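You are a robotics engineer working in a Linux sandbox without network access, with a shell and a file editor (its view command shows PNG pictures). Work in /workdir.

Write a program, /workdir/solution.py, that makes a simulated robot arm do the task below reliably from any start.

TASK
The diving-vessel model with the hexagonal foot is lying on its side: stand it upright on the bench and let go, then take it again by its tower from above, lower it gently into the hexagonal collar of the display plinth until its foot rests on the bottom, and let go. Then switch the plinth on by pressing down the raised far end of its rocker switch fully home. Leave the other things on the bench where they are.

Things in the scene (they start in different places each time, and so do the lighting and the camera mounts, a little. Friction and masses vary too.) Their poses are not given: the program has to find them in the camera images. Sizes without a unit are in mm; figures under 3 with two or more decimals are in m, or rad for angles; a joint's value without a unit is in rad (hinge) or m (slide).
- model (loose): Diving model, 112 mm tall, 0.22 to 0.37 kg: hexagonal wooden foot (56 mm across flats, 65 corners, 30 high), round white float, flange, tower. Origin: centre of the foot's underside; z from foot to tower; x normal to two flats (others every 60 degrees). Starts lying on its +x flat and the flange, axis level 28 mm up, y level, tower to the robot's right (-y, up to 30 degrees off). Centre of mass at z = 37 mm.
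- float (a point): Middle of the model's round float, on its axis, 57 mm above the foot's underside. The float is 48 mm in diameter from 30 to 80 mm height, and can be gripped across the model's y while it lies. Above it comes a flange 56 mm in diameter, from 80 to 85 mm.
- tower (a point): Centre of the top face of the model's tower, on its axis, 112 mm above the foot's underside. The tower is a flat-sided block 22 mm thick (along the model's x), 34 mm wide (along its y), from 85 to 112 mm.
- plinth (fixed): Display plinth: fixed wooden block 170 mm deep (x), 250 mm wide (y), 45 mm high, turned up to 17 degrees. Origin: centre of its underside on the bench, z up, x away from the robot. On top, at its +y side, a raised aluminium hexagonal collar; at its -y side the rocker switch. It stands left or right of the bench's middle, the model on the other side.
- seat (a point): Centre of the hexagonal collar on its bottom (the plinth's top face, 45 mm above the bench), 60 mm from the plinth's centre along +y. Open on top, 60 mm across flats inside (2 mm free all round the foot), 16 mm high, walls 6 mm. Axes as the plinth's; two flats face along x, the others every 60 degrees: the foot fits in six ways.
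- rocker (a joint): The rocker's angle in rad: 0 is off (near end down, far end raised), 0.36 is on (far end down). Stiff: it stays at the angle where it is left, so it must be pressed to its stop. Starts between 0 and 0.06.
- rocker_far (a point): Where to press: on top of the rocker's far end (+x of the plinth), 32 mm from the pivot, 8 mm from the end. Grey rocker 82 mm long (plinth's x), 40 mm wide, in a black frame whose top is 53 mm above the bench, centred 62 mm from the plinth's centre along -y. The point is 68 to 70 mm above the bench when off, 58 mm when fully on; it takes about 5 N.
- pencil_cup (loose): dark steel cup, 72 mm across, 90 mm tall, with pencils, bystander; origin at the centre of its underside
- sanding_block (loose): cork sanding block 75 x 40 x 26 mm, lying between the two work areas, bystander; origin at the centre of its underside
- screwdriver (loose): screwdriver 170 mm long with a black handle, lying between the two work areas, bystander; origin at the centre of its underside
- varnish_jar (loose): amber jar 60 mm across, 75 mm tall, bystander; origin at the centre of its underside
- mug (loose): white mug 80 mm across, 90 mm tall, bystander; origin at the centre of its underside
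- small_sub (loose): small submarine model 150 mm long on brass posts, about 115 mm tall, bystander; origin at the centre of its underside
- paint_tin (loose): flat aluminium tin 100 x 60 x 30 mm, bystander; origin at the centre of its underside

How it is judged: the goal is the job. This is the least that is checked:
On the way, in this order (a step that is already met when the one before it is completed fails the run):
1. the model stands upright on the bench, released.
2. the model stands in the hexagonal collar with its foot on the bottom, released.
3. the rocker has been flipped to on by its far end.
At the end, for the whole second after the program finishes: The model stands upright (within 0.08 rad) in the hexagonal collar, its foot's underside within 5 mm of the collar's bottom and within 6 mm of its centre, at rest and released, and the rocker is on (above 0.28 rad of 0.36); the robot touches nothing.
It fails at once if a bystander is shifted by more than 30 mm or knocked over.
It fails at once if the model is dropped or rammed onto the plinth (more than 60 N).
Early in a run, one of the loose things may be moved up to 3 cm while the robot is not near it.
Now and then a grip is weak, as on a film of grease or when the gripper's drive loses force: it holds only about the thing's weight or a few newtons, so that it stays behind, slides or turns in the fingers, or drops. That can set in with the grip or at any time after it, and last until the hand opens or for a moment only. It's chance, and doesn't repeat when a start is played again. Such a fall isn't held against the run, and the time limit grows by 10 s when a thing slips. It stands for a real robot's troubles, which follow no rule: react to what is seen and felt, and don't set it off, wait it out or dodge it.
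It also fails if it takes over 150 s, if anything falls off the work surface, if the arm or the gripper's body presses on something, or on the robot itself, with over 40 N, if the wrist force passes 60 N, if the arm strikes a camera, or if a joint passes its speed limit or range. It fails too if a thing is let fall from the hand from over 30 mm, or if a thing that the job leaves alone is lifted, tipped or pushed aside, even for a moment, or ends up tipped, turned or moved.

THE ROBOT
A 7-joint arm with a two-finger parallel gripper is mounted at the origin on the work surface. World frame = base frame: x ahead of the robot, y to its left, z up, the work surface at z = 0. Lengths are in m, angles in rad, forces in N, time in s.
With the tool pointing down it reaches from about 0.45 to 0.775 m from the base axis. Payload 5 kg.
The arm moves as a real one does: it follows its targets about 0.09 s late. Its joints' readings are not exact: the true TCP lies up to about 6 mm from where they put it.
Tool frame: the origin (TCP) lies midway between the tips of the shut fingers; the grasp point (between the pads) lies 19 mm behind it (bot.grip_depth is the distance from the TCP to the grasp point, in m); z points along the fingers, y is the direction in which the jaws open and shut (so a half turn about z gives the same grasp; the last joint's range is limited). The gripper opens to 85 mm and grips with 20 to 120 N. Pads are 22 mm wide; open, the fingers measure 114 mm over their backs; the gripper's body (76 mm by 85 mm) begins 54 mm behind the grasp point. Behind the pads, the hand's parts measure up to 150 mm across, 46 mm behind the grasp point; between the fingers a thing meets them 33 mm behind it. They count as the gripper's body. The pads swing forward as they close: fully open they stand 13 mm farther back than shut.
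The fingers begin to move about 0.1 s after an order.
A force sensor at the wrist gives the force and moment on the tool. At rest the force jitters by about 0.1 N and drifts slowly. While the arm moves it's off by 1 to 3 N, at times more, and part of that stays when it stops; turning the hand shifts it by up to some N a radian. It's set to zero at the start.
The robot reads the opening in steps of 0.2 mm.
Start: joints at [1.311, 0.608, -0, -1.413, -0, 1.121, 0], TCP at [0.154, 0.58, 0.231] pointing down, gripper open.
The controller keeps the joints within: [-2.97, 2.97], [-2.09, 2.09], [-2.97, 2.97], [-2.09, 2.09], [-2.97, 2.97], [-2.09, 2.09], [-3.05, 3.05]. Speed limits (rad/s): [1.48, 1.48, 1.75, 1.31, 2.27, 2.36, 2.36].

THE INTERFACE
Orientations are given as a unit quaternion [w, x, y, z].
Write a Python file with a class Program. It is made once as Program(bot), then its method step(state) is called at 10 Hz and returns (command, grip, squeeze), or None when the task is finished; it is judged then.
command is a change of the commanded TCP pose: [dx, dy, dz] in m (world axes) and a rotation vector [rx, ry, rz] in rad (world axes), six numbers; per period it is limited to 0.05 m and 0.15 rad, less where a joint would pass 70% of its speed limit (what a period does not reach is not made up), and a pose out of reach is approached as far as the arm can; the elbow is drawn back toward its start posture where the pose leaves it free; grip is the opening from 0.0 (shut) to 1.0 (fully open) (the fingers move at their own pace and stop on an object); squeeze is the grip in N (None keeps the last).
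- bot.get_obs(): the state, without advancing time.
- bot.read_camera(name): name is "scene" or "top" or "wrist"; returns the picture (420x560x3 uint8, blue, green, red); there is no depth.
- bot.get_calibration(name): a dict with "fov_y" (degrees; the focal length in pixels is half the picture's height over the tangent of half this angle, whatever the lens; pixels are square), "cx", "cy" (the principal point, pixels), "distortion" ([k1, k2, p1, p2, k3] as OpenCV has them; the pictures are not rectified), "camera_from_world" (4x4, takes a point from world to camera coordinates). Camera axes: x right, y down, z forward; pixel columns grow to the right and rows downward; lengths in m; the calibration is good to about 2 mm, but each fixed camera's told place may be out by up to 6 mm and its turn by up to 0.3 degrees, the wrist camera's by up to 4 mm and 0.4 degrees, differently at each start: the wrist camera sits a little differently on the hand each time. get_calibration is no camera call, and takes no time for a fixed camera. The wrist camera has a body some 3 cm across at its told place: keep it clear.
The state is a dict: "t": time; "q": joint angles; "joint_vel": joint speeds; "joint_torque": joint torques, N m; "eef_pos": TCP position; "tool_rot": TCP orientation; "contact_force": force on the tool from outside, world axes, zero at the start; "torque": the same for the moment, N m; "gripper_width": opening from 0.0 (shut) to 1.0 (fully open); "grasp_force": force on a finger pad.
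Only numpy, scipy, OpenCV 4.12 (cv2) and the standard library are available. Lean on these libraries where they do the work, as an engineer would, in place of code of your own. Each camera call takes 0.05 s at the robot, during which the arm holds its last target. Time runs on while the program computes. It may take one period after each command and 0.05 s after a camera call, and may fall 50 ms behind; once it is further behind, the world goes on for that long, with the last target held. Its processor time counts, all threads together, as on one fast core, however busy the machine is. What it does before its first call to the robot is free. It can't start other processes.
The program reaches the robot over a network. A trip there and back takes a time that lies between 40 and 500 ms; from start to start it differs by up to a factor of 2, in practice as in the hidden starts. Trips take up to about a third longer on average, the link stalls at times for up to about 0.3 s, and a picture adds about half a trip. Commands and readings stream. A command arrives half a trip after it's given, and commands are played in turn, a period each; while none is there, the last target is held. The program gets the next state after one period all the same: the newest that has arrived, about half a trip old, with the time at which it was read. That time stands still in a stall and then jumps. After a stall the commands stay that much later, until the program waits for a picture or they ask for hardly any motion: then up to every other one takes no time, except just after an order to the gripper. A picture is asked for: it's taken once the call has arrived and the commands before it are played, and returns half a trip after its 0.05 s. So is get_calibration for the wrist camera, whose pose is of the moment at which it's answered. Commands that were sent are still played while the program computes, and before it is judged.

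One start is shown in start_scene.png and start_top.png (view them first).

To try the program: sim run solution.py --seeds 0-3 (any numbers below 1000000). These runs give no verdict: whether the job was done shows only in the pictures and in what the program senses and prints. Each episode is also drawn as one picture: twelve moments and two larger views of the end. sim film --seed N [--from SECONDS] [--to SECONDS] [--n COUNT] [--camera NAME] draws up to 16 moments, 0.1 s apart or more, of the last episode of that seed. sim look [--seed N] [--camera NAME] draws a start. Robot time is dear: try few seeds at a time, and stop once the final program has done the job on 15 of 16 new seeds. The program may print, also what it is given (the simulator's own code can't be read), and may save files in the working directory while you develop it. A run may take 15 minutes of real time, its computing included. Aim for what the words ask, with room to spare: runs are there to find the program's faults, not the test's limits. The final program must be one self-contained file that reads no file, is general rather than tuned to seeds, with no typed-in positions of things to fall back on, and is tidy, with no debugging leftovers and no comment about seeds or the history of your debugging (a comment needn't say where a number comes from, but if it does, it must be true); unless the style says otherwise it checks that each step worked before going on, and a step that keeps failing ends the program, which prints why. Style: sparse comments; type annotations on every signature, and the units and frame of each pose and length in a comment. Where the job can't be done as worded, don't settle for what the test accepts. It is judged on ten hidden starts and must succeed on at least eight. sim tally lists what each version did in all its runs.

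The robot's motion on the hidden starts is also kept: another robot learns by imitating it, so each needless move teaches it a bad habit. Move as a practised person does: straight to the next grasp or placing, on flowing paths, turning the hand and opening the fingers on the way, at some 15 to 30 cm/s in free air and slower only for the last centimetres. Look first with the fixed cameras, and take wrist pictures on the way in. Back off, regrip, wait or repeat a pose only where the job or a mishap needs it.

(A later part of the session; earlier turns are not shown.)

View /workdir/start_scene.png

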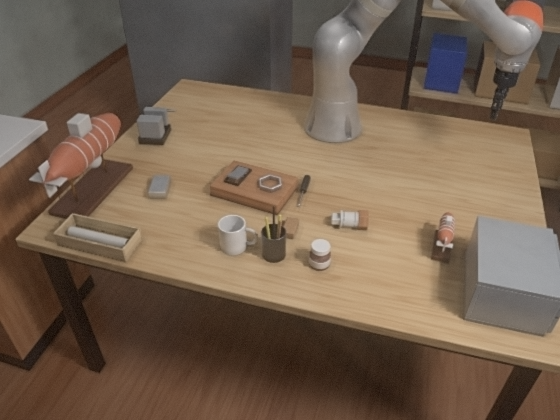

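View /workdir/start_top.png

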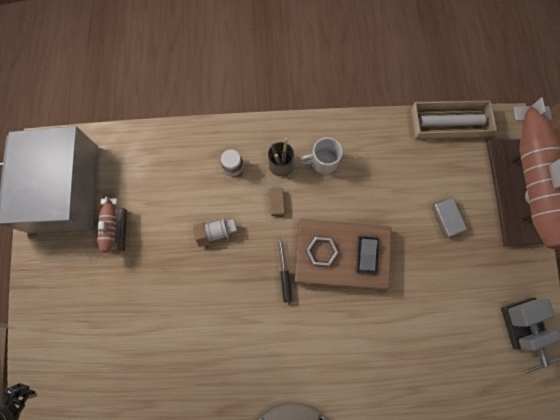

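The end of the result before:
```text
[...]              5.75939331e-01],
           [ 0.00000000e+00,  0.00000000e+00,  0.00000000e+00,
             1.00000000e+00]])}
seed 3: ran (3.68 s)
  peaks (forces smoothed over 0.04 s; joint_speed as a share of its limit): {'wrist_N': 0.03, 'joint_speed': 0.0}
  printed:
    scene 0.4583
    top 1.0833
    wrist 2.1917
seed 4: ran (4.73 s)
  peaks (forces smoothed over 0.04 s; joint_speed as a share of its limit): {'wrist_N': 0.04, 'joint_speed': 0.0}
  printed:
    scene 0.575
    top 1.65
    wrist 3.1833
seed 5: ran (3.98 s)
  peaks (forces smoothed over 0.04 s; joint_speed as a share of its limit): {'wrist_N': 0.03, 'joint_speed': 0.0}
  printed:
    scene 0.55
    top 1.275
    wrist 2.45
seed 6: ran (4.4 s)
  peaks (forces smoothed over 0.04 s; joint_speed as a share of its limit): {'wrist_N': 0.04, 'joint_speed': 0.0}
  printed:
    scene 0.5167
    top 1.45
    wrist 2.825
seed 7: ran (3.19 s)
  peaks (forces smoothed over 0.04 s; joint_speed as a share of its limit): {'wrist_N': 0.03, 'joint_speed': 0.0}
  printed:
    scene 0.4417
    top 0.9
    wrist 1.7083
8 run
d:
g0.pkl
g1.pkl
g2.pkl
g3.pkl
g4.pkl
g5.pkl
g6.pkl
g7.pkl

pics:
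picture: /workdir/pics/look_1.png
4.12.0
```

```bash
cd /workdir; cat > v.py <<'E'
import pickle,cv2,numpy as np
D=[pickle.load(open(f'd/g{k}.pkl','rb')) for k in range(8)]
for n in ('top','scene'):
    im=np.vstack([np.hstack([D[r*3+c][n] if r*3+c<8 else D[0]['wrist'] for c in range(3)]) for r in range(3)])
    cv2.imwrite(f'pics/{n}.png',im)
from scipy.spatial.transform import Rotation as R
np.set_printoptions(precision=4,suppress=True)
for d in D:
    for n in ('top','scene'):
        c=d[n+'_c'];print(n,np.linalg.inv(c['camera_from_world'])[:3,3],c['fov_y'],c['distortion'][0])
    q=d['st']['tool_rot'];T=np.eye(4);T[:3,:3]=R.from_quat(np.r_[q[1:],q[0]]).as_matrix();T[:3,3]=d['st']['eef_pos']
    M=np.linalg.inv(T)@np.linalg.inv(d['wrist_c']['camera_from_world']);print(M[:3,3],M[:3,2],M[:3,0],d['wrist_c']['fov_y'])
print(T)
E
python3 v.py
```

View /workdir/pics/top.png

View /workdir/pics/scene.png

```text
top [0.3734 0.0201 1.212 ] 51.5028913652441 -0.14144270152112307
scene [1.7996 0.3269 1.0675] 45.29612869705222 -0.0851411889137452
[ 0.0832  0.0183 -0.1432] [-0.3244  0.0004  0.9459] [ 0.0008  1.     -0.0001] 48.56227764932328
top [0.3864 0.0033 1.2129] 51.5028913652441 -0.14144270152112307
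scene [1.7988 0.3115 1.0688] 45.29612869705222 -0.0851411889137452
[ 0.0832  0.0183 -0.1432] [-0.3244  0.0004  0.9459] [ 0.0008  1.     -0.0001] 48.56227764932328
top [0.362  0.0031 1.2067] 51.5028913652441 -0.14144270152112307
scene [1.7831 0.2993 1.0434] 45.29612869705222 -0.0851411889137452
[ 0.0832  0.0183 -0.1432] [-0.3244  0.0004  0.9459] [ 0.0008  1.     -0.0001] 48.56227764932328
top [ 0.3795 -0.0074  1.1857] 51.5028913652441 -0.14144270152112307
scene [1.7803 0.3207 1.0817] 45.29612869705222 -0.0851411889137452
[ 0.0832  0.0183 -0.1432] [-0.3244  0.0004  0.9459] [ 0.0008  1.     -0.0001] 48.56227764932328
top [ 0.3588 -0.0063  1.1907] 51.5028913652441 -0.14144270152112307
scene [1.7746 0.3036 1.0427] 45.29612869705222 -0.0851411889137452
[ 0.0832  0.0183 -0.1432] [-0.3244  0.0004  0.9459] [ 0.0008  1.     -0.0001] 48.56227764932328
top [0.3719 0.015  1.1978] 51.5028913652441 -0.14144270152112307
scene [1.7866 0.3085 1.0676] 45.29612869705222 -0.0851411889137452
[ 0.0832  0.0183 -0.1432] [-0.3244  0.0004  0.9459] [ 0.0008  1.     -0.0001] 48.56227764932328
top [ 0.3991 -0.011   1.2002] 51.5028913652441 -0.14144270152112307
scene [1.782  0.3149 1.0743] 45.29612869705222 -0.0851411889137452
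[ 0.0832  0.0183 -0.1432] [-0.3244  0.0004  0.9459] [ 0.0008  1.     -0.0001] 48.56227764932328
top [ 0.363  -0.01    1.2101] 51.5028913652441 -0.14144270152112307
scene [1.7964 0.3365 1.0684] 45.29612869705222 -0.0851411889137452
[ 0.0832  0.0183 -0.1432] [-0.3244  0.0004  0.9459] [ 0.0008  1.     -0.0001] 48.56227764932328
[[ 0.2569  0.9664 -0.      0.1541]
 [ 0.9664 -0.2569 -0.      0.5799]
 [-0.     -0.     -1.      0.2313]
 [ 0.      0.      0.      1.    ]]
```

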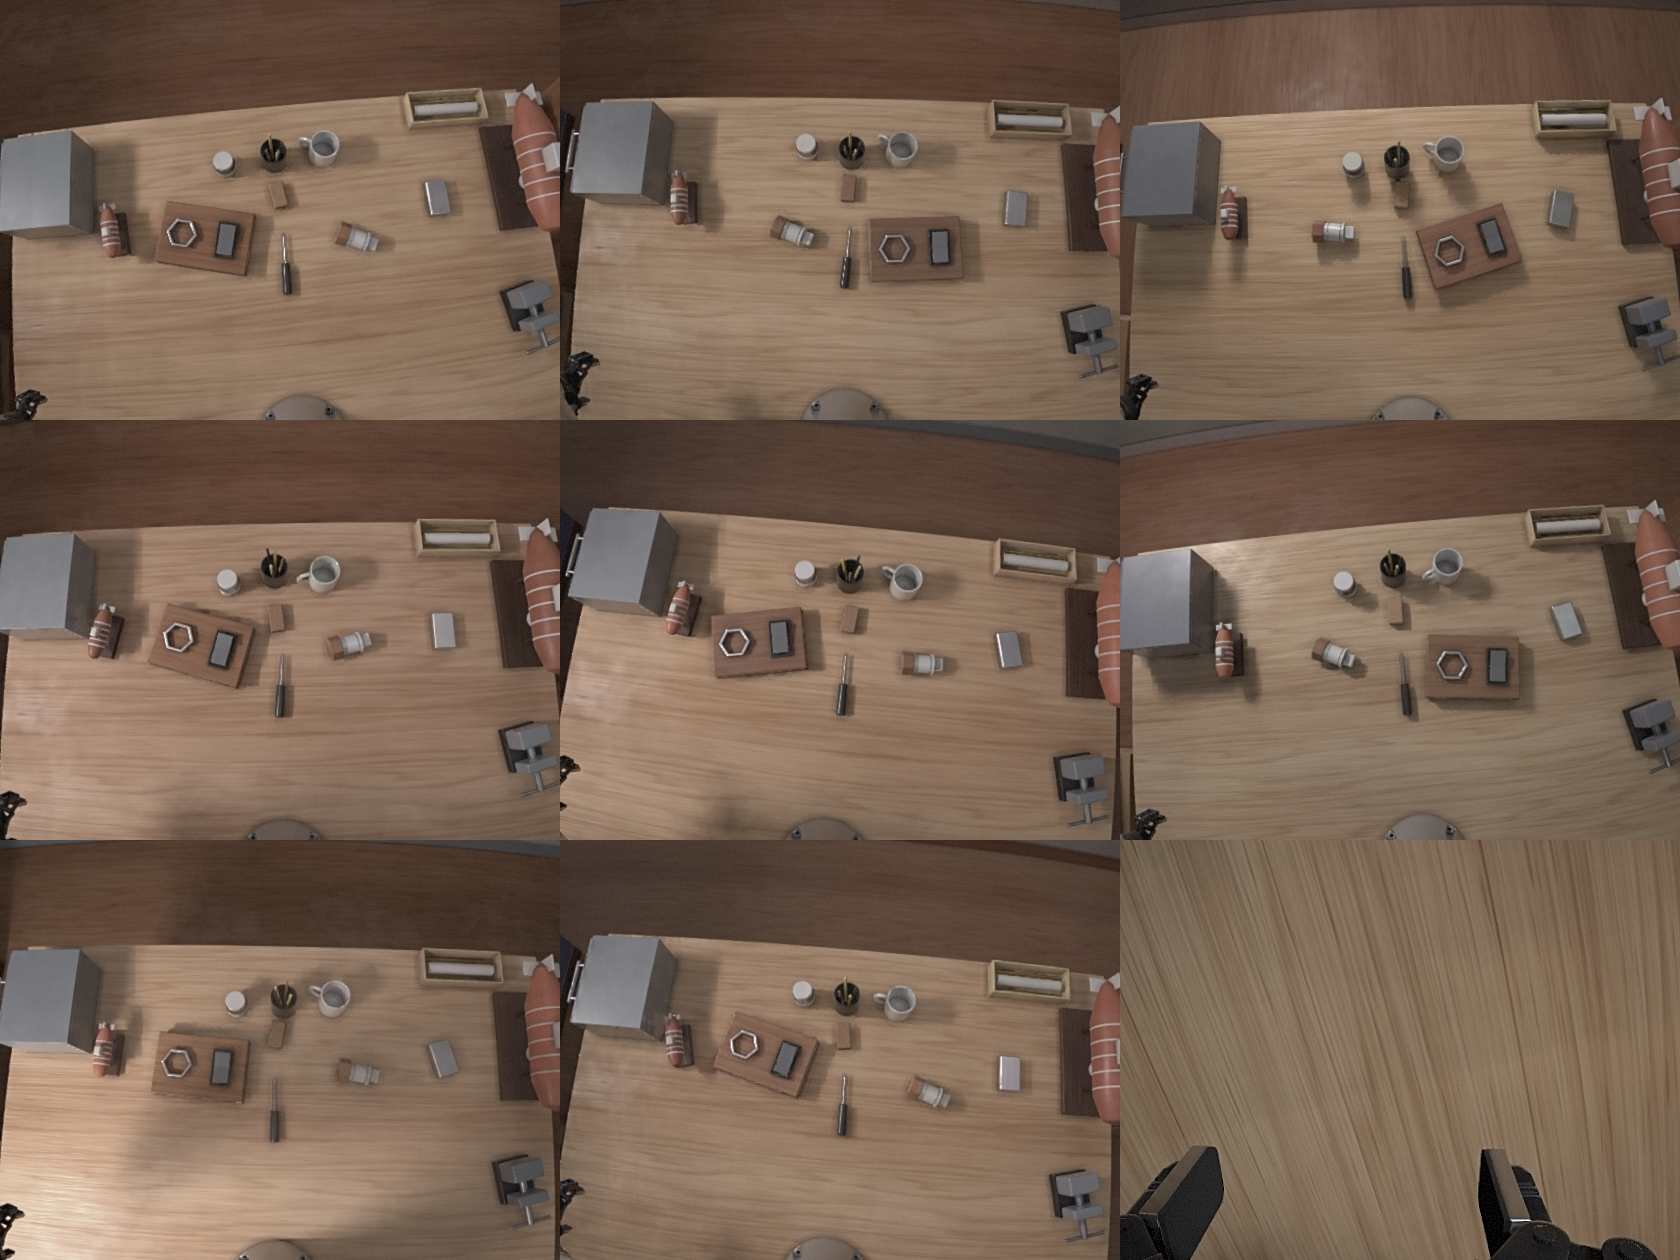

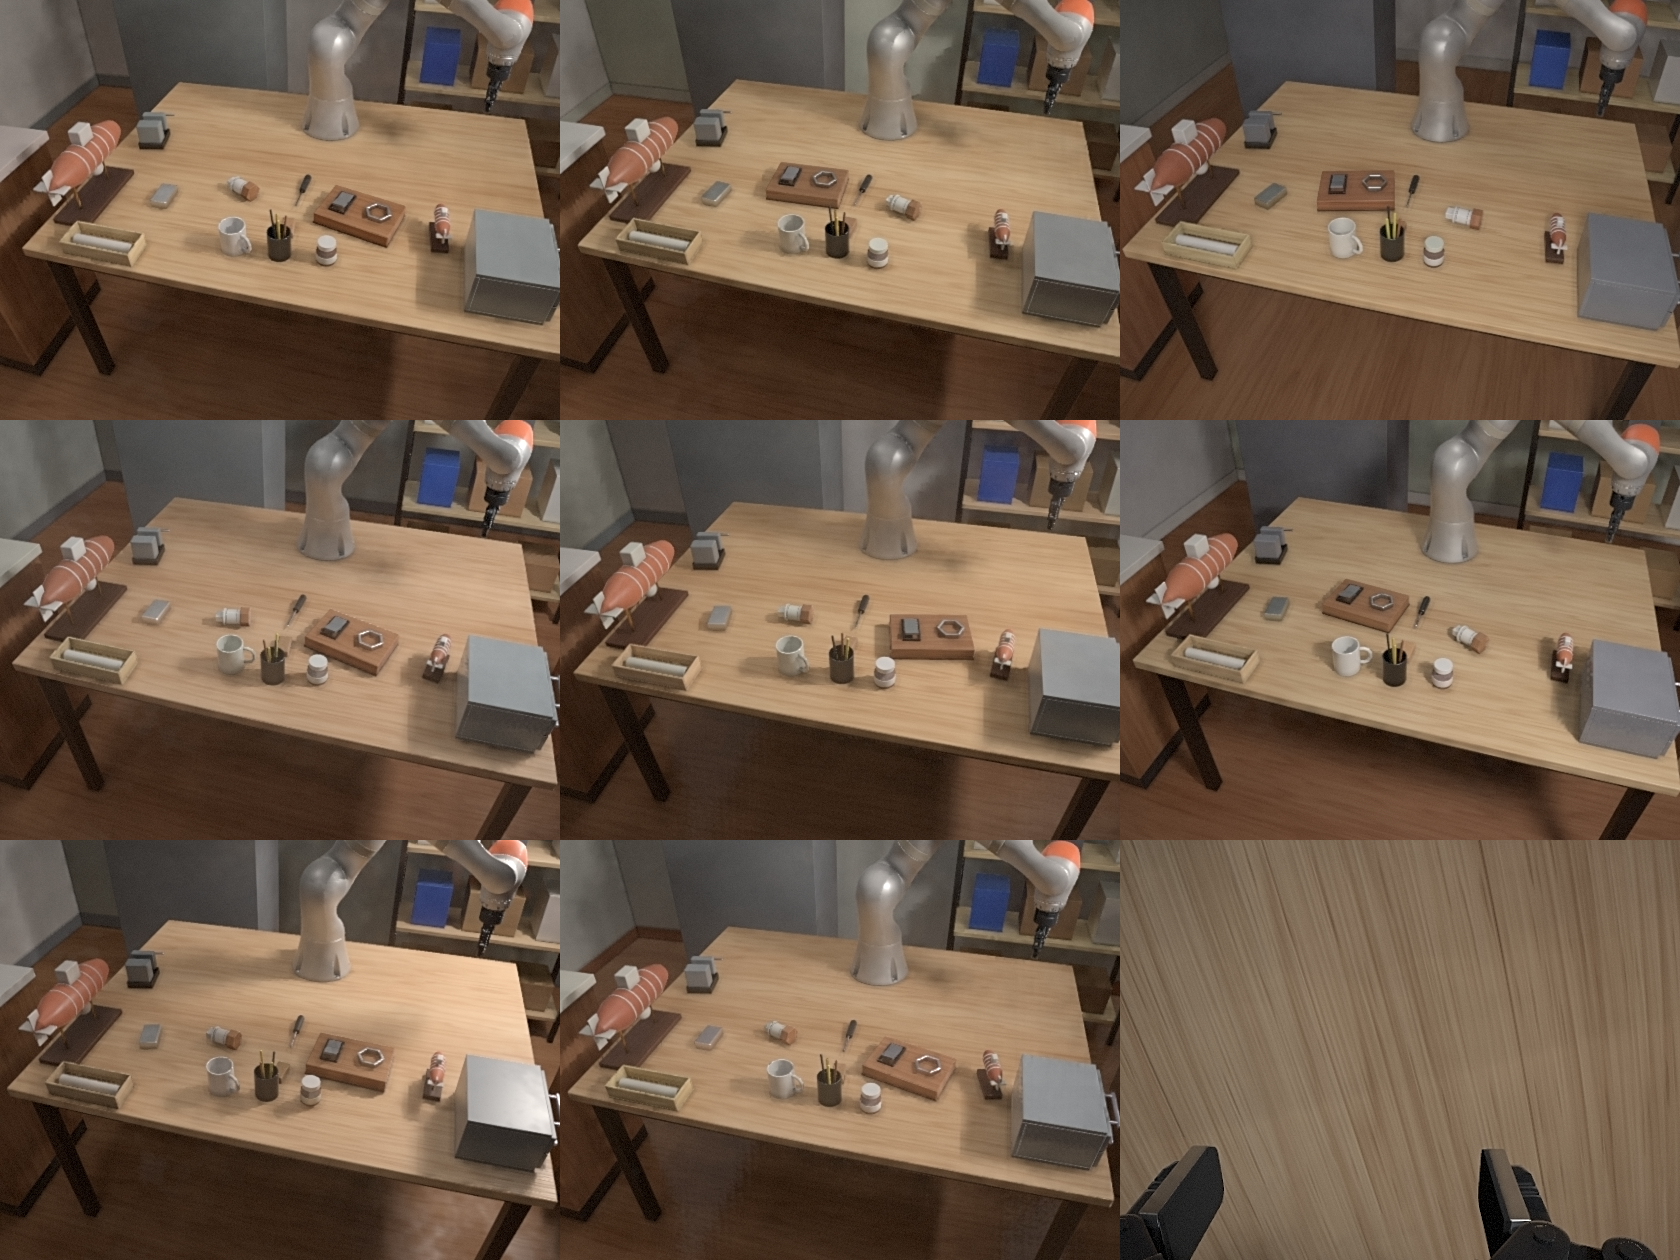

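```bash
cd /workdir; cat > u.py <<'E'
import pickle,cv2,numpy as np
np.set_printoptions(precision=4,suppress=True,linewidth=150)
def proj(c,P):
    T=c['camera_from_world'];p=P@T[:3,:3].T+T[:3,3];x=p[...,:2]/p[...,2:]
    f=210/np.tan(np.radians(c['fov_y'])/2);r=(x**2).sum(-1,keepdims=True)
    return x*(1+c['distortion'][0]*r)*f+[c['cx'],c['cy']]
def ortho(im,c,z,x0=.35,x1=.9,y0=-.55,y1=.55,s=.001):
    X,Y=np.meshgrid(np.arange(x1,x0,-s),np.arange(y1,y0,-s),indexing='ij')
    u=proj(c,np.dstack([X,Y,X*0+z])).astype('f4')
    return cv2.remap(im,u[...,0],u[...,1],cv2.INTER_CUBIC)
E
cat > v.py <<'E'
from u import *
D=[pickle.load(open(f'd/g{k}.pkl','rb')) for k in range(8)]
o=[ortho(d['top'],d['top_c'],.04,.4,.88,-.5,.5) for d in D]
for i in o:
    for k in range(1,10): cv2.circle(i,(k*100,280),2,(0,255,0),-1)
    for k in range(5): cv2.circle(i,(500,80+k*100),2,(0,255,0),-1)
cv2.imwrite('pics/o.png',np.vstack([np.hstack(o[2*r:2*r+2]) for r in range(4)]))
E
python3 v.py
```

View /workdir/pics/o.png

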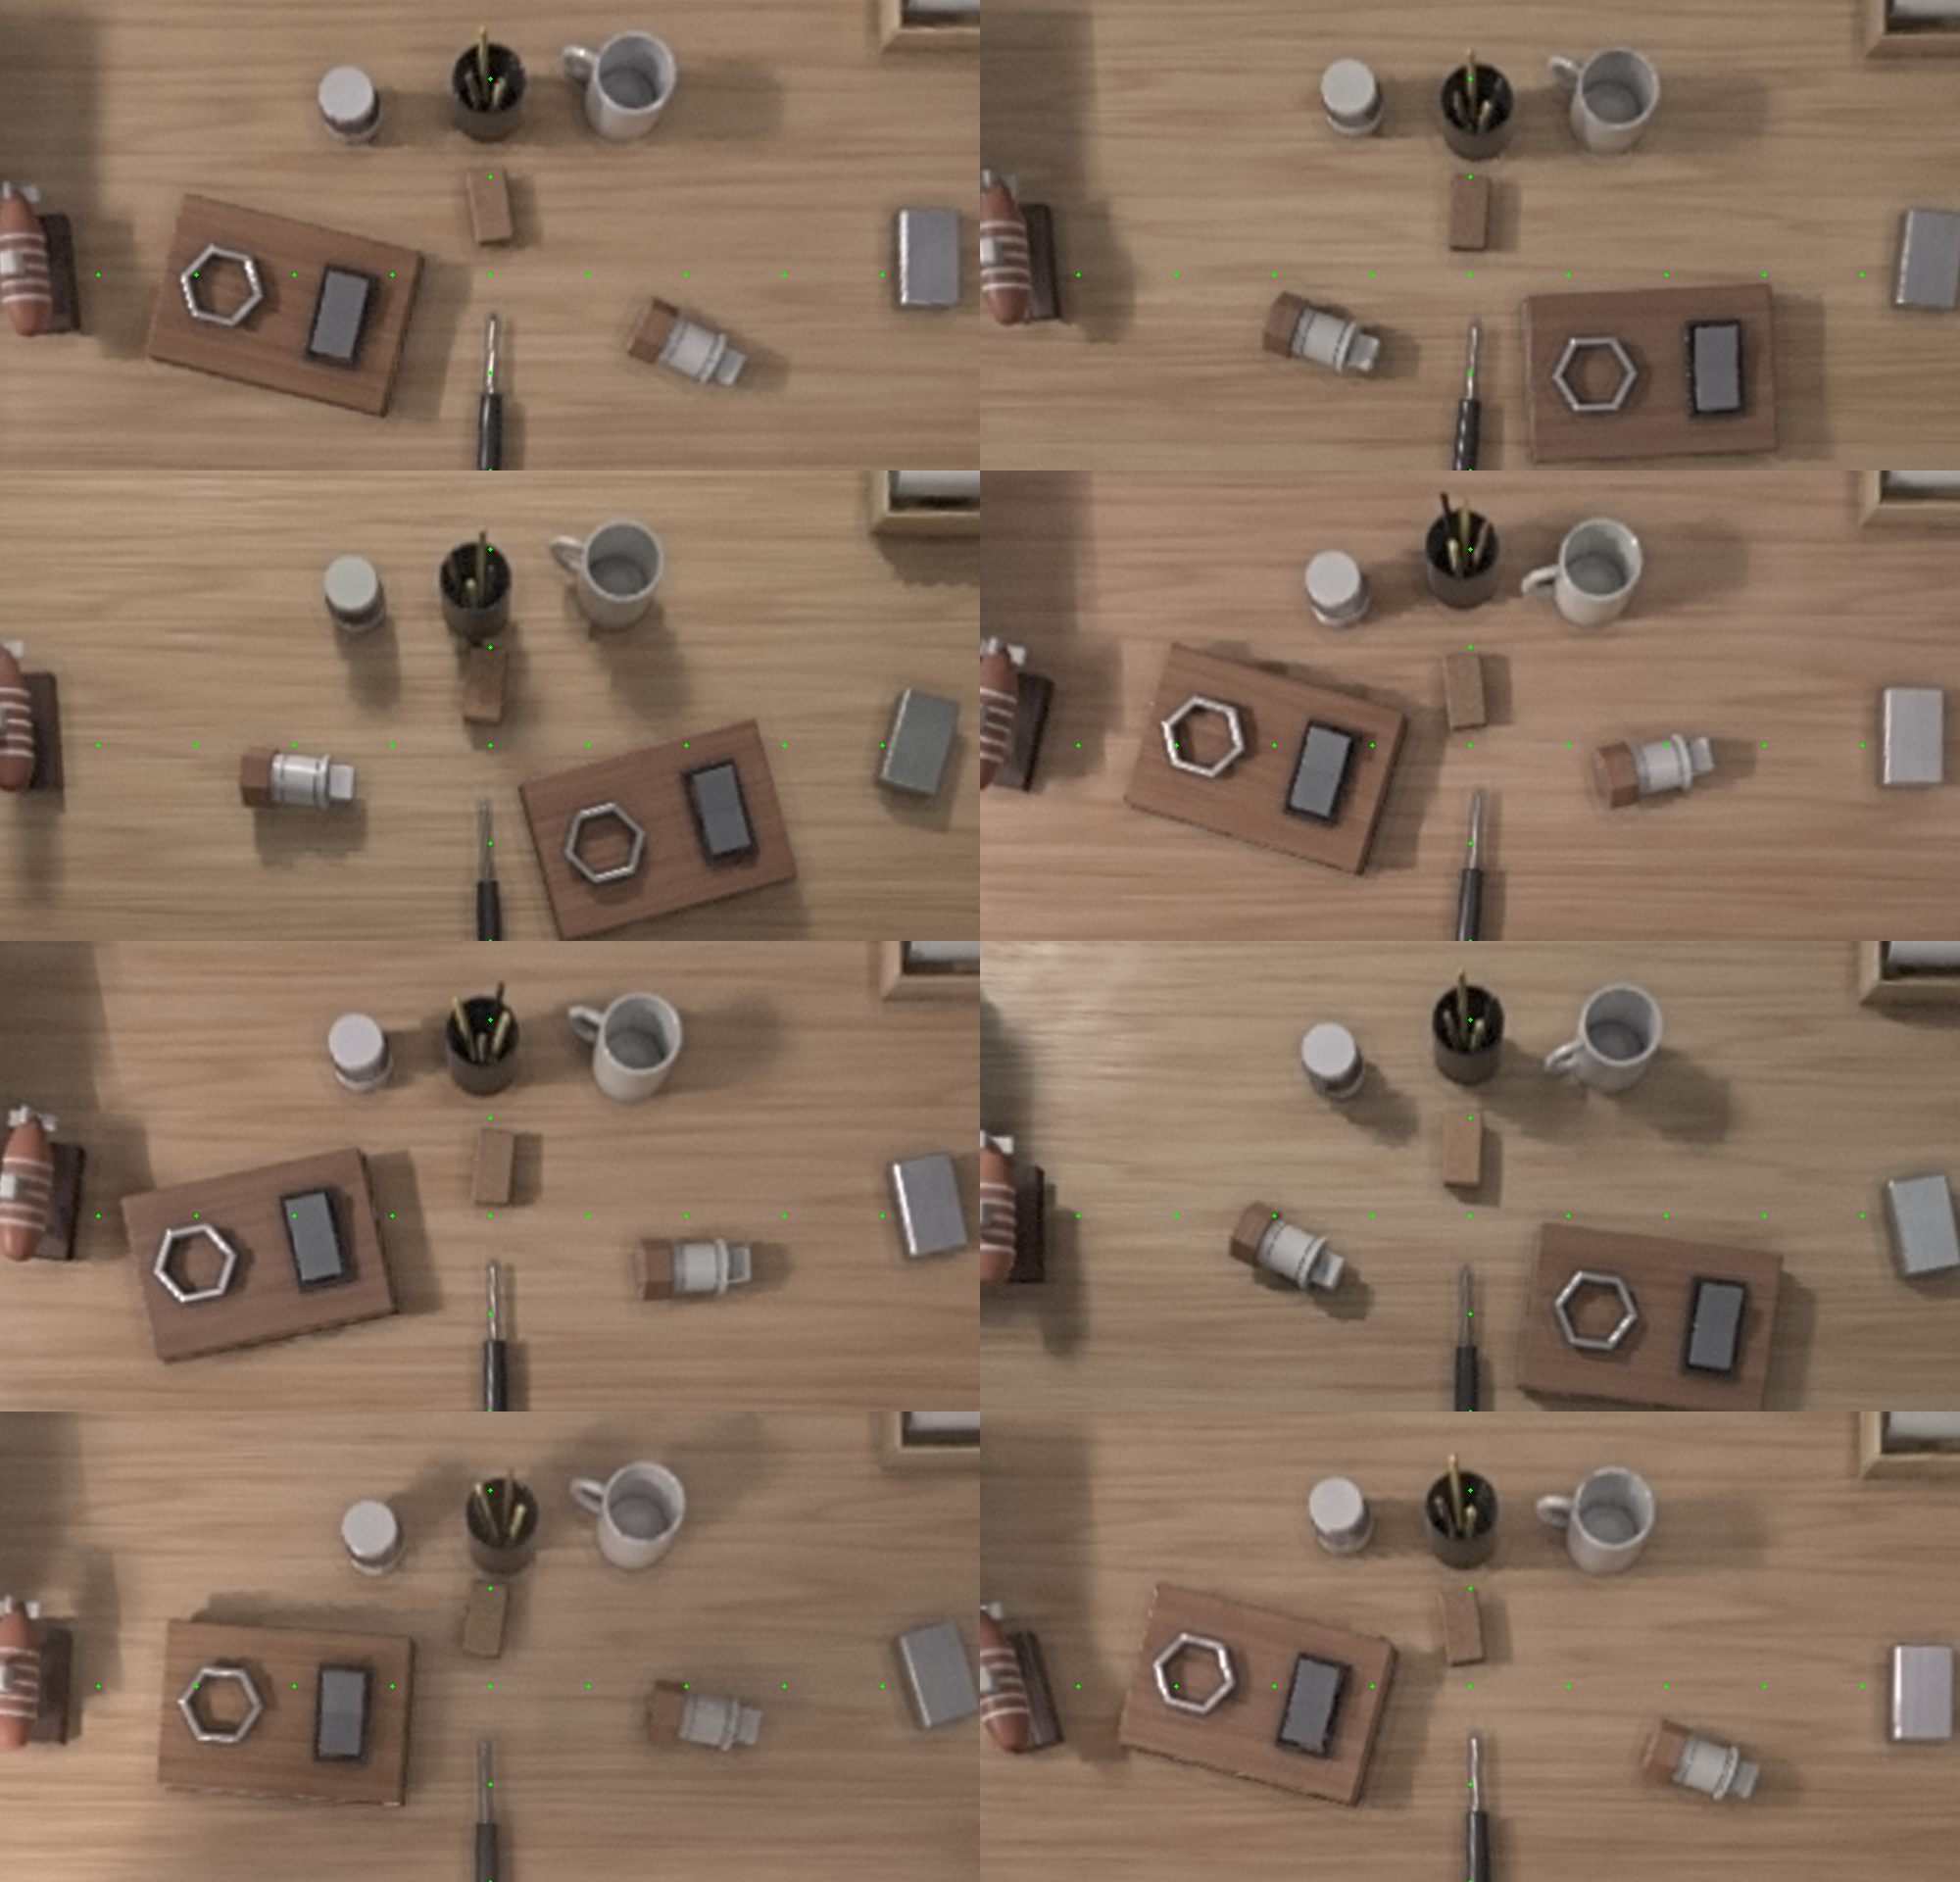

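```bash
cd /workdir; cat > v.py <<'E'
from u import *
D=[pickle.load(open(f'd/g{k}.pkl','rb')) for k in range(8)]
o=[]
for d in D:
    i=np.log(ortho(d['top'],d['top_c'],.04,.38,.88,-.5,.5,.002).astype('f4')+4)
    c=i[...,2]-i[...,0]; m=np.median(c); h=i[...,2]-i[...,1]; mh=np.median(h);print(m,mh)
    o.append(np.hstack([(1-c/m)*170+60,(h/mh-1)*170+100]).clip(0,255).astype('u1'))
cv2.imwrite('pics/o.png',np.vstack([np.hstack(o[2*r:2*r+2]) for r in range(4)]))
cv2.imwrite('pics/w.png',np.vstack([np.hstack([d['wrist'][280:] for d in D[r*2:r*2+2]]) for r in range(4)]))
E
python3 v.py
```

View /workdir/pics/o.png

View /workdir/pics/w.png

```text
0.38382578 0.18924189
0.3677249 0.17535305
0.3752513 0.17224598
0.38421965 0.20909214
0.3860469 0.1972475
0.3285041 0.15168476
0.36524057 0.18890047
0.38915157 0.19699812
```

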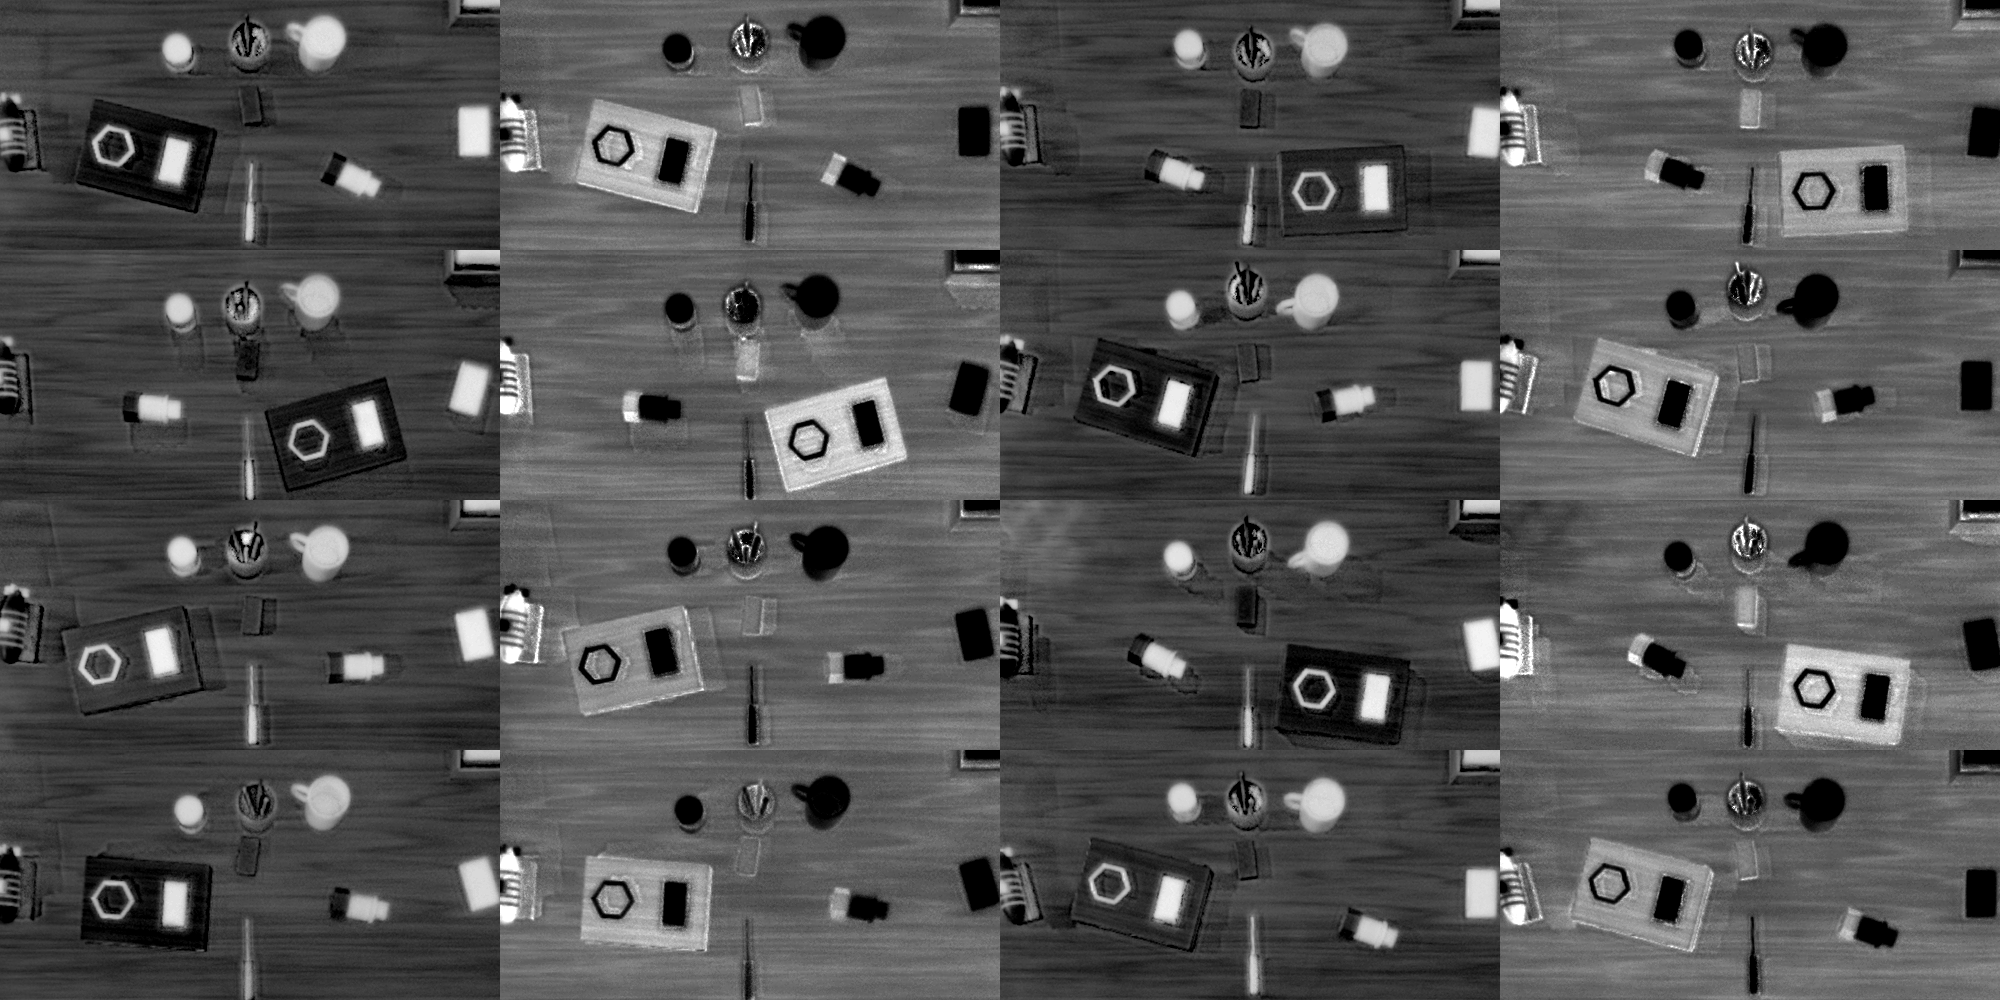

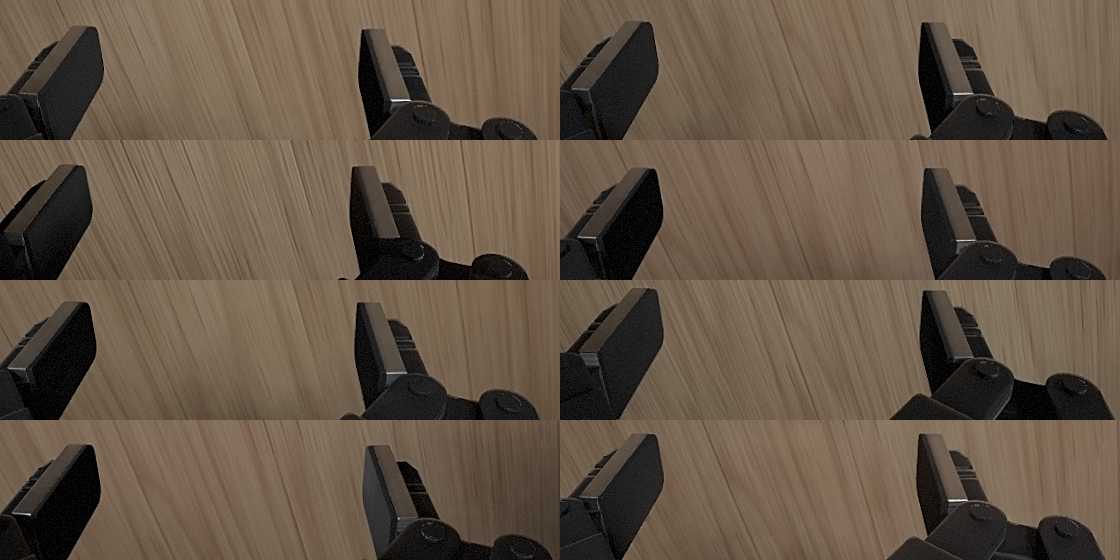

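```bash
cd /workdir; cat > probe.py <<'E'
import numpy as np, cv2, pickle, os
from scipy.spatial.transform import Rotation as Rot
def proj(c,P):
    T=c['camera_from_world'];p=P@T[:3,:3].T+T[:3,3];x=p[...,:2]/p[...,2:]
    f=210/np.tan(np.radians(c['fov_y'])/2);r=(x**2).sum(-1,keepdims=True)
    return x*(1+c['distortion'][0]*r)*f+[c['cx'],c['cy']]
def find(im,c,z,rects,yaws,half):
    s=.002
    X,Y=np.meshgrid(np.arange(.33,.8,s),np.arange(-.45,.45,s),indexing='ij')
    u=proj(c,np.dstack([X,Y,X*0+z])).astype('f4')
    i=np.log(cv2.remap(im,u[...,0],u[...,1],1).astype('f4')+4);h=i[...,2]-i[...,1];h=(h/np.median(h)).clip(0,1.6)
    best=(-1,)
    a,b=np.meshgrid(*[np.arange(-half,half+1)*s]*2,indexing='ij')
    for w in yaws:
        x=a*np.cos(w)+b*np.sin(w);y=-a*np.sin(w)+b*np.cos(w)
        t=rects(x,y).astype('f4');r=cv2.matchTemplate(h,t,cv2.TM_CCOEFF_NORMED);k=np.unravel_index(r.argmax(),r.shape)
        if r[k]>best[0]:best=(r[k],X[k[0]+half,0],Y[0,k[1]+half],w)
    return best
def mod(x,y):
    z=.057-y;t=np.ones_like(x);t[(z>0)&(z<.03)&(abs(x)<.032)]=1.5;t[(z>.03)&(z<.085)&(abs(x)<.025)]=0;t[(z>.085)&(z<.112)&(abs(x)<.017)]=0;return t
def pl(x,y):
    t=np.ones_like(x);t[(abs(x)<.085)&(abs(y)<.125)]=1.5;t[(abs(x)<.043)&(abs(y+.062)<.023)]=0;r=np.hypot(x,y-.06);t[(r>.031)&(r<.038)]=0;return t
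def tool(yaw,tilt): return Rot.from_euler('z',yaw)*Rot.from_euler('y',-tilt)*Rot.from_euler('x',np.pi)
class Program:
    def __init__(s,bot):
        s.bot=bot;s.g=s.run();s.log=[];s.pics={};s.grip=1.;s.sq=60
    def step(s,st):
        s.st=st
        try: c=next(s.g)
        except StopIteration:
            pickle.dump((s.log,s.pics),open(f'/workdir/d/p{len(os.listdir("/workdir/d"))}.pkl','wb'));return None
        s.log.append((st,s.p.copy(),s.R.as_quat()))
        return c,s.grip,s.sq
    def go(s,p,R,T):
        n=int(T*10);p0,R0=s.p,s.R;rv=(R*R0.inv()).as_rotvec()
        for k in range(1,n+1):
            a=.5-.5*np.cos(np.pi*k/n);pn=p0+(p-p0)*a;Rn=Rot.from_rotvec(rv*a)*R0
            c=np.r_[pn-s.p,(Rn*s.R.inv()).as_rotvec()];s.p,s.R=pn,Rn;yield c
    def wait(s,n):
        for k in range(n): yield np.zeros(6)
    def pic(s,n):
        im=s.bot.read_camera('wrist');st=s.bot.get_obs();s.pics[n]=(im,st,s.bot.get_calibration('wrist'),s.p,s.R.as_quat())
        print(n,st['t'],(st['eef_pos']-s.p).round(4),st['q'].round(2),st['contact_force'].round(1),st['gripper_width'],st['grasp_force'])
    def push(s,d,F,n):
        f0=s.st['contact_force'][2]
        for k in range(n):
            s.p=s.p+[0,0,-d];yield np.r_[0,0,-d,0,0,0]
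            print('  %.2f cmd %.4f z %.4f F %.1f'%(s.st['t'],s.p[2],s.st['eef_pos'][2],s.st['contact_force'][2]-f0))
            if s.st['contact_force'][2]-f0>F:break
        for k in range(8):
            yield np.zeros(6)
            print('  w %.2f cmd %.4f z %.4f F %.1f'%(s.st['t'],s.p[2],s.st['eef_pos'][2],s.st['contact_force'][2]-f0))
    def run(s):
        b=s.bot;im=b.read_camera('top');c=b.get_calibration('top');s.pics['top']=(im,s.st,c)
        s.p=s.st['eef_pos'];s.R=Rot.from_quat(np.roll(s.st['tool_rot'],-1))
        m=find(im,c,.035,mod,np.arange(-.6,.6,.05),36);p=find(im,c,.055,pl,np.arange(-.32,.32,.04),75);print(m,p)
        Z=np.array([0,0,1.]);y=m[3]+np.pi/2;th=np.radians(42)
        R=tool(y,th);z=R.apply(Z);g=np.array([m[1],m[2],.028])+Rot.from_euler('z',y).apply([.003,0,0])
        yield from s.go(g-z*.07,R,4);s.pic('pre')
        yield from s.go(g+z*.010,R,1.2);s.pic('at')
        s.grip=0;yield from s.wait(12);s.pic('shut')
        R2=tool(np.pi/2,th-np.pi/2);z=R2.apply(Z)
        yield from s.go(s.p+Z*.05,R,.8)
        g[2]=.054;yield from s.go(g+z*.010+Z*.015,R2,3);s.pic('up')
        yield from s.wait(3)
        yield from s.push(.0006,3,45)
        s.grip=1;yield from s.wait(8)
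        yield from s.go(s.p-z*.04+Z*.03,R2,1)
        R3=tool(np.pi/2,0);g[2]=.15
        yield from s.go(g,R3,2);s.pic('tower')
        g=g.copy();g[2]=.092;yield from s.go(g,R3,1);s.grip=0;yield from s.wait(12);s.pic('held')
        yield from s.go(g+Z*.09,R3,1)
        P=Rot.from_euler('z',p[3]);se=np.array([p[1],p[2],0])+P.apply([0,.06,0]);R4=tool(p[3]+np.pi/3,0)
        yield from s.go(se+Z*(.092+.075),R4,2.5);s.pic('hover')
        yield from s.go(g+Z*.09,R3,2.5);yield from s.go(g+Z*.002,R3,1.5);s.grip=1;yield from s.wait(8);yield from s.go(g+Z*.09,R3,1)
        s.grip=0;R5=tool(p[3]+np.pi/2,0);r=np.array([p[1],p[2],0])+P.apply([.032,-.062,0])
        yield from s.go(r+Z*.13,R5,2.5);s.pic('rocker')
        yield from s.go(r+Z*.075,R5,1);yield from s.wait(3)
        yield from s.push(.0007,12,40)
        yield from s.go(r+Z*.13,R5,1);s.pic('end')
E
sim run probe.py --seeds 1; ls d pics
```

```text
seed 1: stopped at 46.34 s: the force at the wrist passed 60 N (46.34 s, 0.09 s of it while the program computed)
  peaks (forces smoothed over 0.04 s; joint_speed as a share of its limit): {'wrist_N': 60.04, 'joint_speed': 0.7}
  printed:
    (np.float32(0.9151278), np.float64(0.5660000000000003), np.float64(0.19600000000000056), np.float64(-0.04999999999999949)) (np.float32(0.8774938), np.float64(0.5140000000000002), np.float64(-0.17199999999999976), np.float64(0.27999999999999964))
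    pre 5.0833 [-0.0005  0.0006  0.0002] [-0.42  0.94  0.48 -1.64  0.53  0.74 -2.05] [ 0.1  0.2 -0.3] 1.0009953161592504 0.0
    at 7.3 [-0.0004  0.0005  0.0002] [-0.33  1.07  0.49 -1.61  0.55  0.61 -2.07] [ 0.6 -1.1  0.3] 1.0009953161592504 0.6635385979370767
    shut 9.3833 [-0.0004  0.0006  0.0004] [-0.33  1.07  0.49 -1.61  0.55  0.61 -2.07] [ 0.2 -1.   5. ] 0.5449063231850116 61.56980752944946
    up 14.225 [-0.0006  0.0006  0.    ] [ 0.81  1.23 -0.37 -1.06 -0.33  1.41 -0.84] [ 0.3  0.9 -2.6] 0.5449063231850116 61.8727970123291
      15.00 cmd 0.0617 z 0.0624 F -0.2
      15.07 cmd 0.0611 z 0.0623 F -0.1
      15.18 cmd 0.0605 z 0.0623 F 0.1
      15.29 cmd 0.0599 z 0.0623 F 0.0
      15.41 cmd 0.0593 z 0.0622 F 0.0
      15.51 cmd 0.0587 z 0.0616 F -0.0
      15.61 cmd 0.0581 z 0.0610 F -0.3
      15.70 cmd 0.0575 z 0.0605 F -0.5
      15.75 cmd 0.0569 z 0.0602 F -0.4
      15.81 cmd 0.0563 z 0.0598 F -0.3
      16.01 cmd 0.0557 z 0.0586 F -0.1
      16.09 cmd 0.0551 z 0.0581 F -0.2
      16.21 cmd 0.0545 z 0.0574 F -0.2
      16.31 cmd 0.0539 z 0.0568 F -0.1
      16.41 cmd 0.0533 z 0.0562 F 0.2
      16.49 cmd 0.0527 z 0.0557 F 0.1
      16.60 cmd 0.0521 z 0.0551 F -0.1
      16.69 cmd 0.0515 z 0.0545 F 0.3
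      16.79 cmd 0.0509 z 0.0539 F 0.0
      16.88 cmd 0.0503 z 0.0534 F -0.2
      16.96 cmd 0.0497 z 0.0529 F -0.0
      17.02 cmd 0.0491 z 0.0525 F -0.0
      17.16 cmd 0.0485 z 0.0517 F 0.2
      17.27 cmd 0.0479 z 0.0510 F 0.3
      17.37 cmd 0.0473 z 0.0505 F -0.5
      17.43 cmd 0.0467 z 0.0501 F -0.0
      17.53 cmd 0.0461 z 0.0495 F -0.2
      17.70 cmd 0.0455 z 0.0485 F -0.4
      17.81 cmd 0.0449 z 0.0478 F 0.2
      17.91 cmd 0.0443 z 0.0472 F 0.0
      18.00 cmd 0.0437 z 0.0467 F 0.2
      18.10 cmd 0.0431 z 0.0461 F -0.1
      18.18 cmd 0.0425 z 0.0456 F 0.0
      18.27 cmd 0.0419 z 0.0450 F -0.0
      18.38 cmd 0.0413 z 0.0444 F 0.3
      18.50 cmd 0.0407 z 0.0437 F 0.2
      18.58 cmd 0.0401 z 0.0432 F -0.1
      18.68 cmd 0.0395 z 0.0426 F 0.0
      18.79 cmd 0.0389 z 0.0420 F -0.3
      18.92 cmd 0.0383 z 0.0412 F -0.0
      18.98 cmd 0.0377 z 0.0408 F -0.2
      19.07 cmd 0.0371 z 0.0403 F -0.1
      19.21 cmd 0.0365 z 0.0397 F 7.6
      w 19.27 cmd 0.0365 z 0.0394 F 7.6
      w 19.37 cmd 0.0365 z 0.0388 F 8.1
      w 19.50 cmd 0.0365 z 0.0385 F 20.3
      w 19.62 cmd 0.0365 z 0.0382 F 30.0
      w 19.69 cmd 0.0365 z 0.0381 F 35.1
      w 19.81 cmd 0.0365 z 0.0381 F 35.1
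      w 19.91 cmd 0.0365 z 0.0381 F 34.8
      w 19.99 cmd 0.0365 z 0.0381 F 34.9
    tower 24.4583 [-0.0005  0.0005  0.0002] [ 0.35  0.71 -0.01 -1.48  0.01  0.96 -1.24] [-0.   0.5 -0. ] 1.0009953161592504 0.0
    held 27.625 [-0.0005  0.0006  0.0004] [ 0.34  0.79 -0.01 -1.5   0.    0.85 -1.23] [-1.9 -0.6  6.9] 0.38407494145199056 59.41844165325165
    hover 32.2333 [-0.0006  0.0006  0.0001] [-0.16  0.51 -0.08 -1.77  0.05  0.86 -1.59] [ 0.2  0.3 -2.5] 0.38407494145199056 59.707603454589844
    rocker 41.7083 [-0.0005  0.0006  0.0002] [-0.39  0.74  0.02 -1.47 -0.02  0.93 -2.22] [0.3 0.8 0.1] 0.0 0.0
      43.49 cmd 0.0743 z 0.0780 F -0.5
      43.59 cmd 0.0736 z 0.0757 F -0.6
      43.76 cmd 0.0729 z 0.0752 F -0.4
      43.83 cmd 0.0722 z 0.0752 F -0.5
      43.92 cmd 0.0715 z 0.0751 F -0.2
      44.02 cmd 0.0708 z 0.0746 F 0.1
      44.13 cmd 0.0701 z 0.0739 F 4.2
      44.27 cmd 0.0694 z 0.0729 F 4.3
      44.34 cmd 0.0687 z 0.0725 F 4.6
      44.45 cmd 0.0680 z 0.0718 F 4.9
      44.55 cmd 0.0673 z 0.0711 F 4.4
      44.67 cmd 0.0666 z 0.0702 F 4.0
      44.74 cmd 0.0659 z 0.0697 F 3.8
      44.83 cmd 0.0652 z 0.0691 F 4.1
      44.93 cmd 0.0645 z 0.0684 F 4.3
      45.02 cmd 0.0638 z 0.0678 F 4.6
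      45.17 cmd 0.0631 z 0.0667 F 4.5
      45.27 cmd 0.0624 z 0.0660 F 4.5
      45.37 cmd 0.0617 z 0.0653 F 4.7
      45.47 cmd 0.0610 z 0.0647 F 4.6
      45.58 cmd 0.0603 z 0.0640 F 4.6
      45.64 cmd 0.0596 z 0.0635 F 5.3
      45.72 cmd 0.0589 z 0.0630 F 6.1
      45.86 cmd 0.0582 z 0.0621 F 7.2
      45.98 cmd 0.0575 z 0.0615 F 21.5
      w 46.05 cmd 0.0575 z 0.0612 F 29.6
      w 46.13 cmd 0.0575 z 0.0609 F 38.6
seed 1 drawn, picture: /workdir/pics/film_9_1.png
1 run
d:
g0.pkl
g1.pkl
g2.pkl
g3.pkl
g4.pkl
g5.pkl
g6.pkl
g7.pkl

pics:
film_9_1.png
look_1.png
o.png
scene.png
top.png
w.png
```

View /workdir/pics/film_9_1.png

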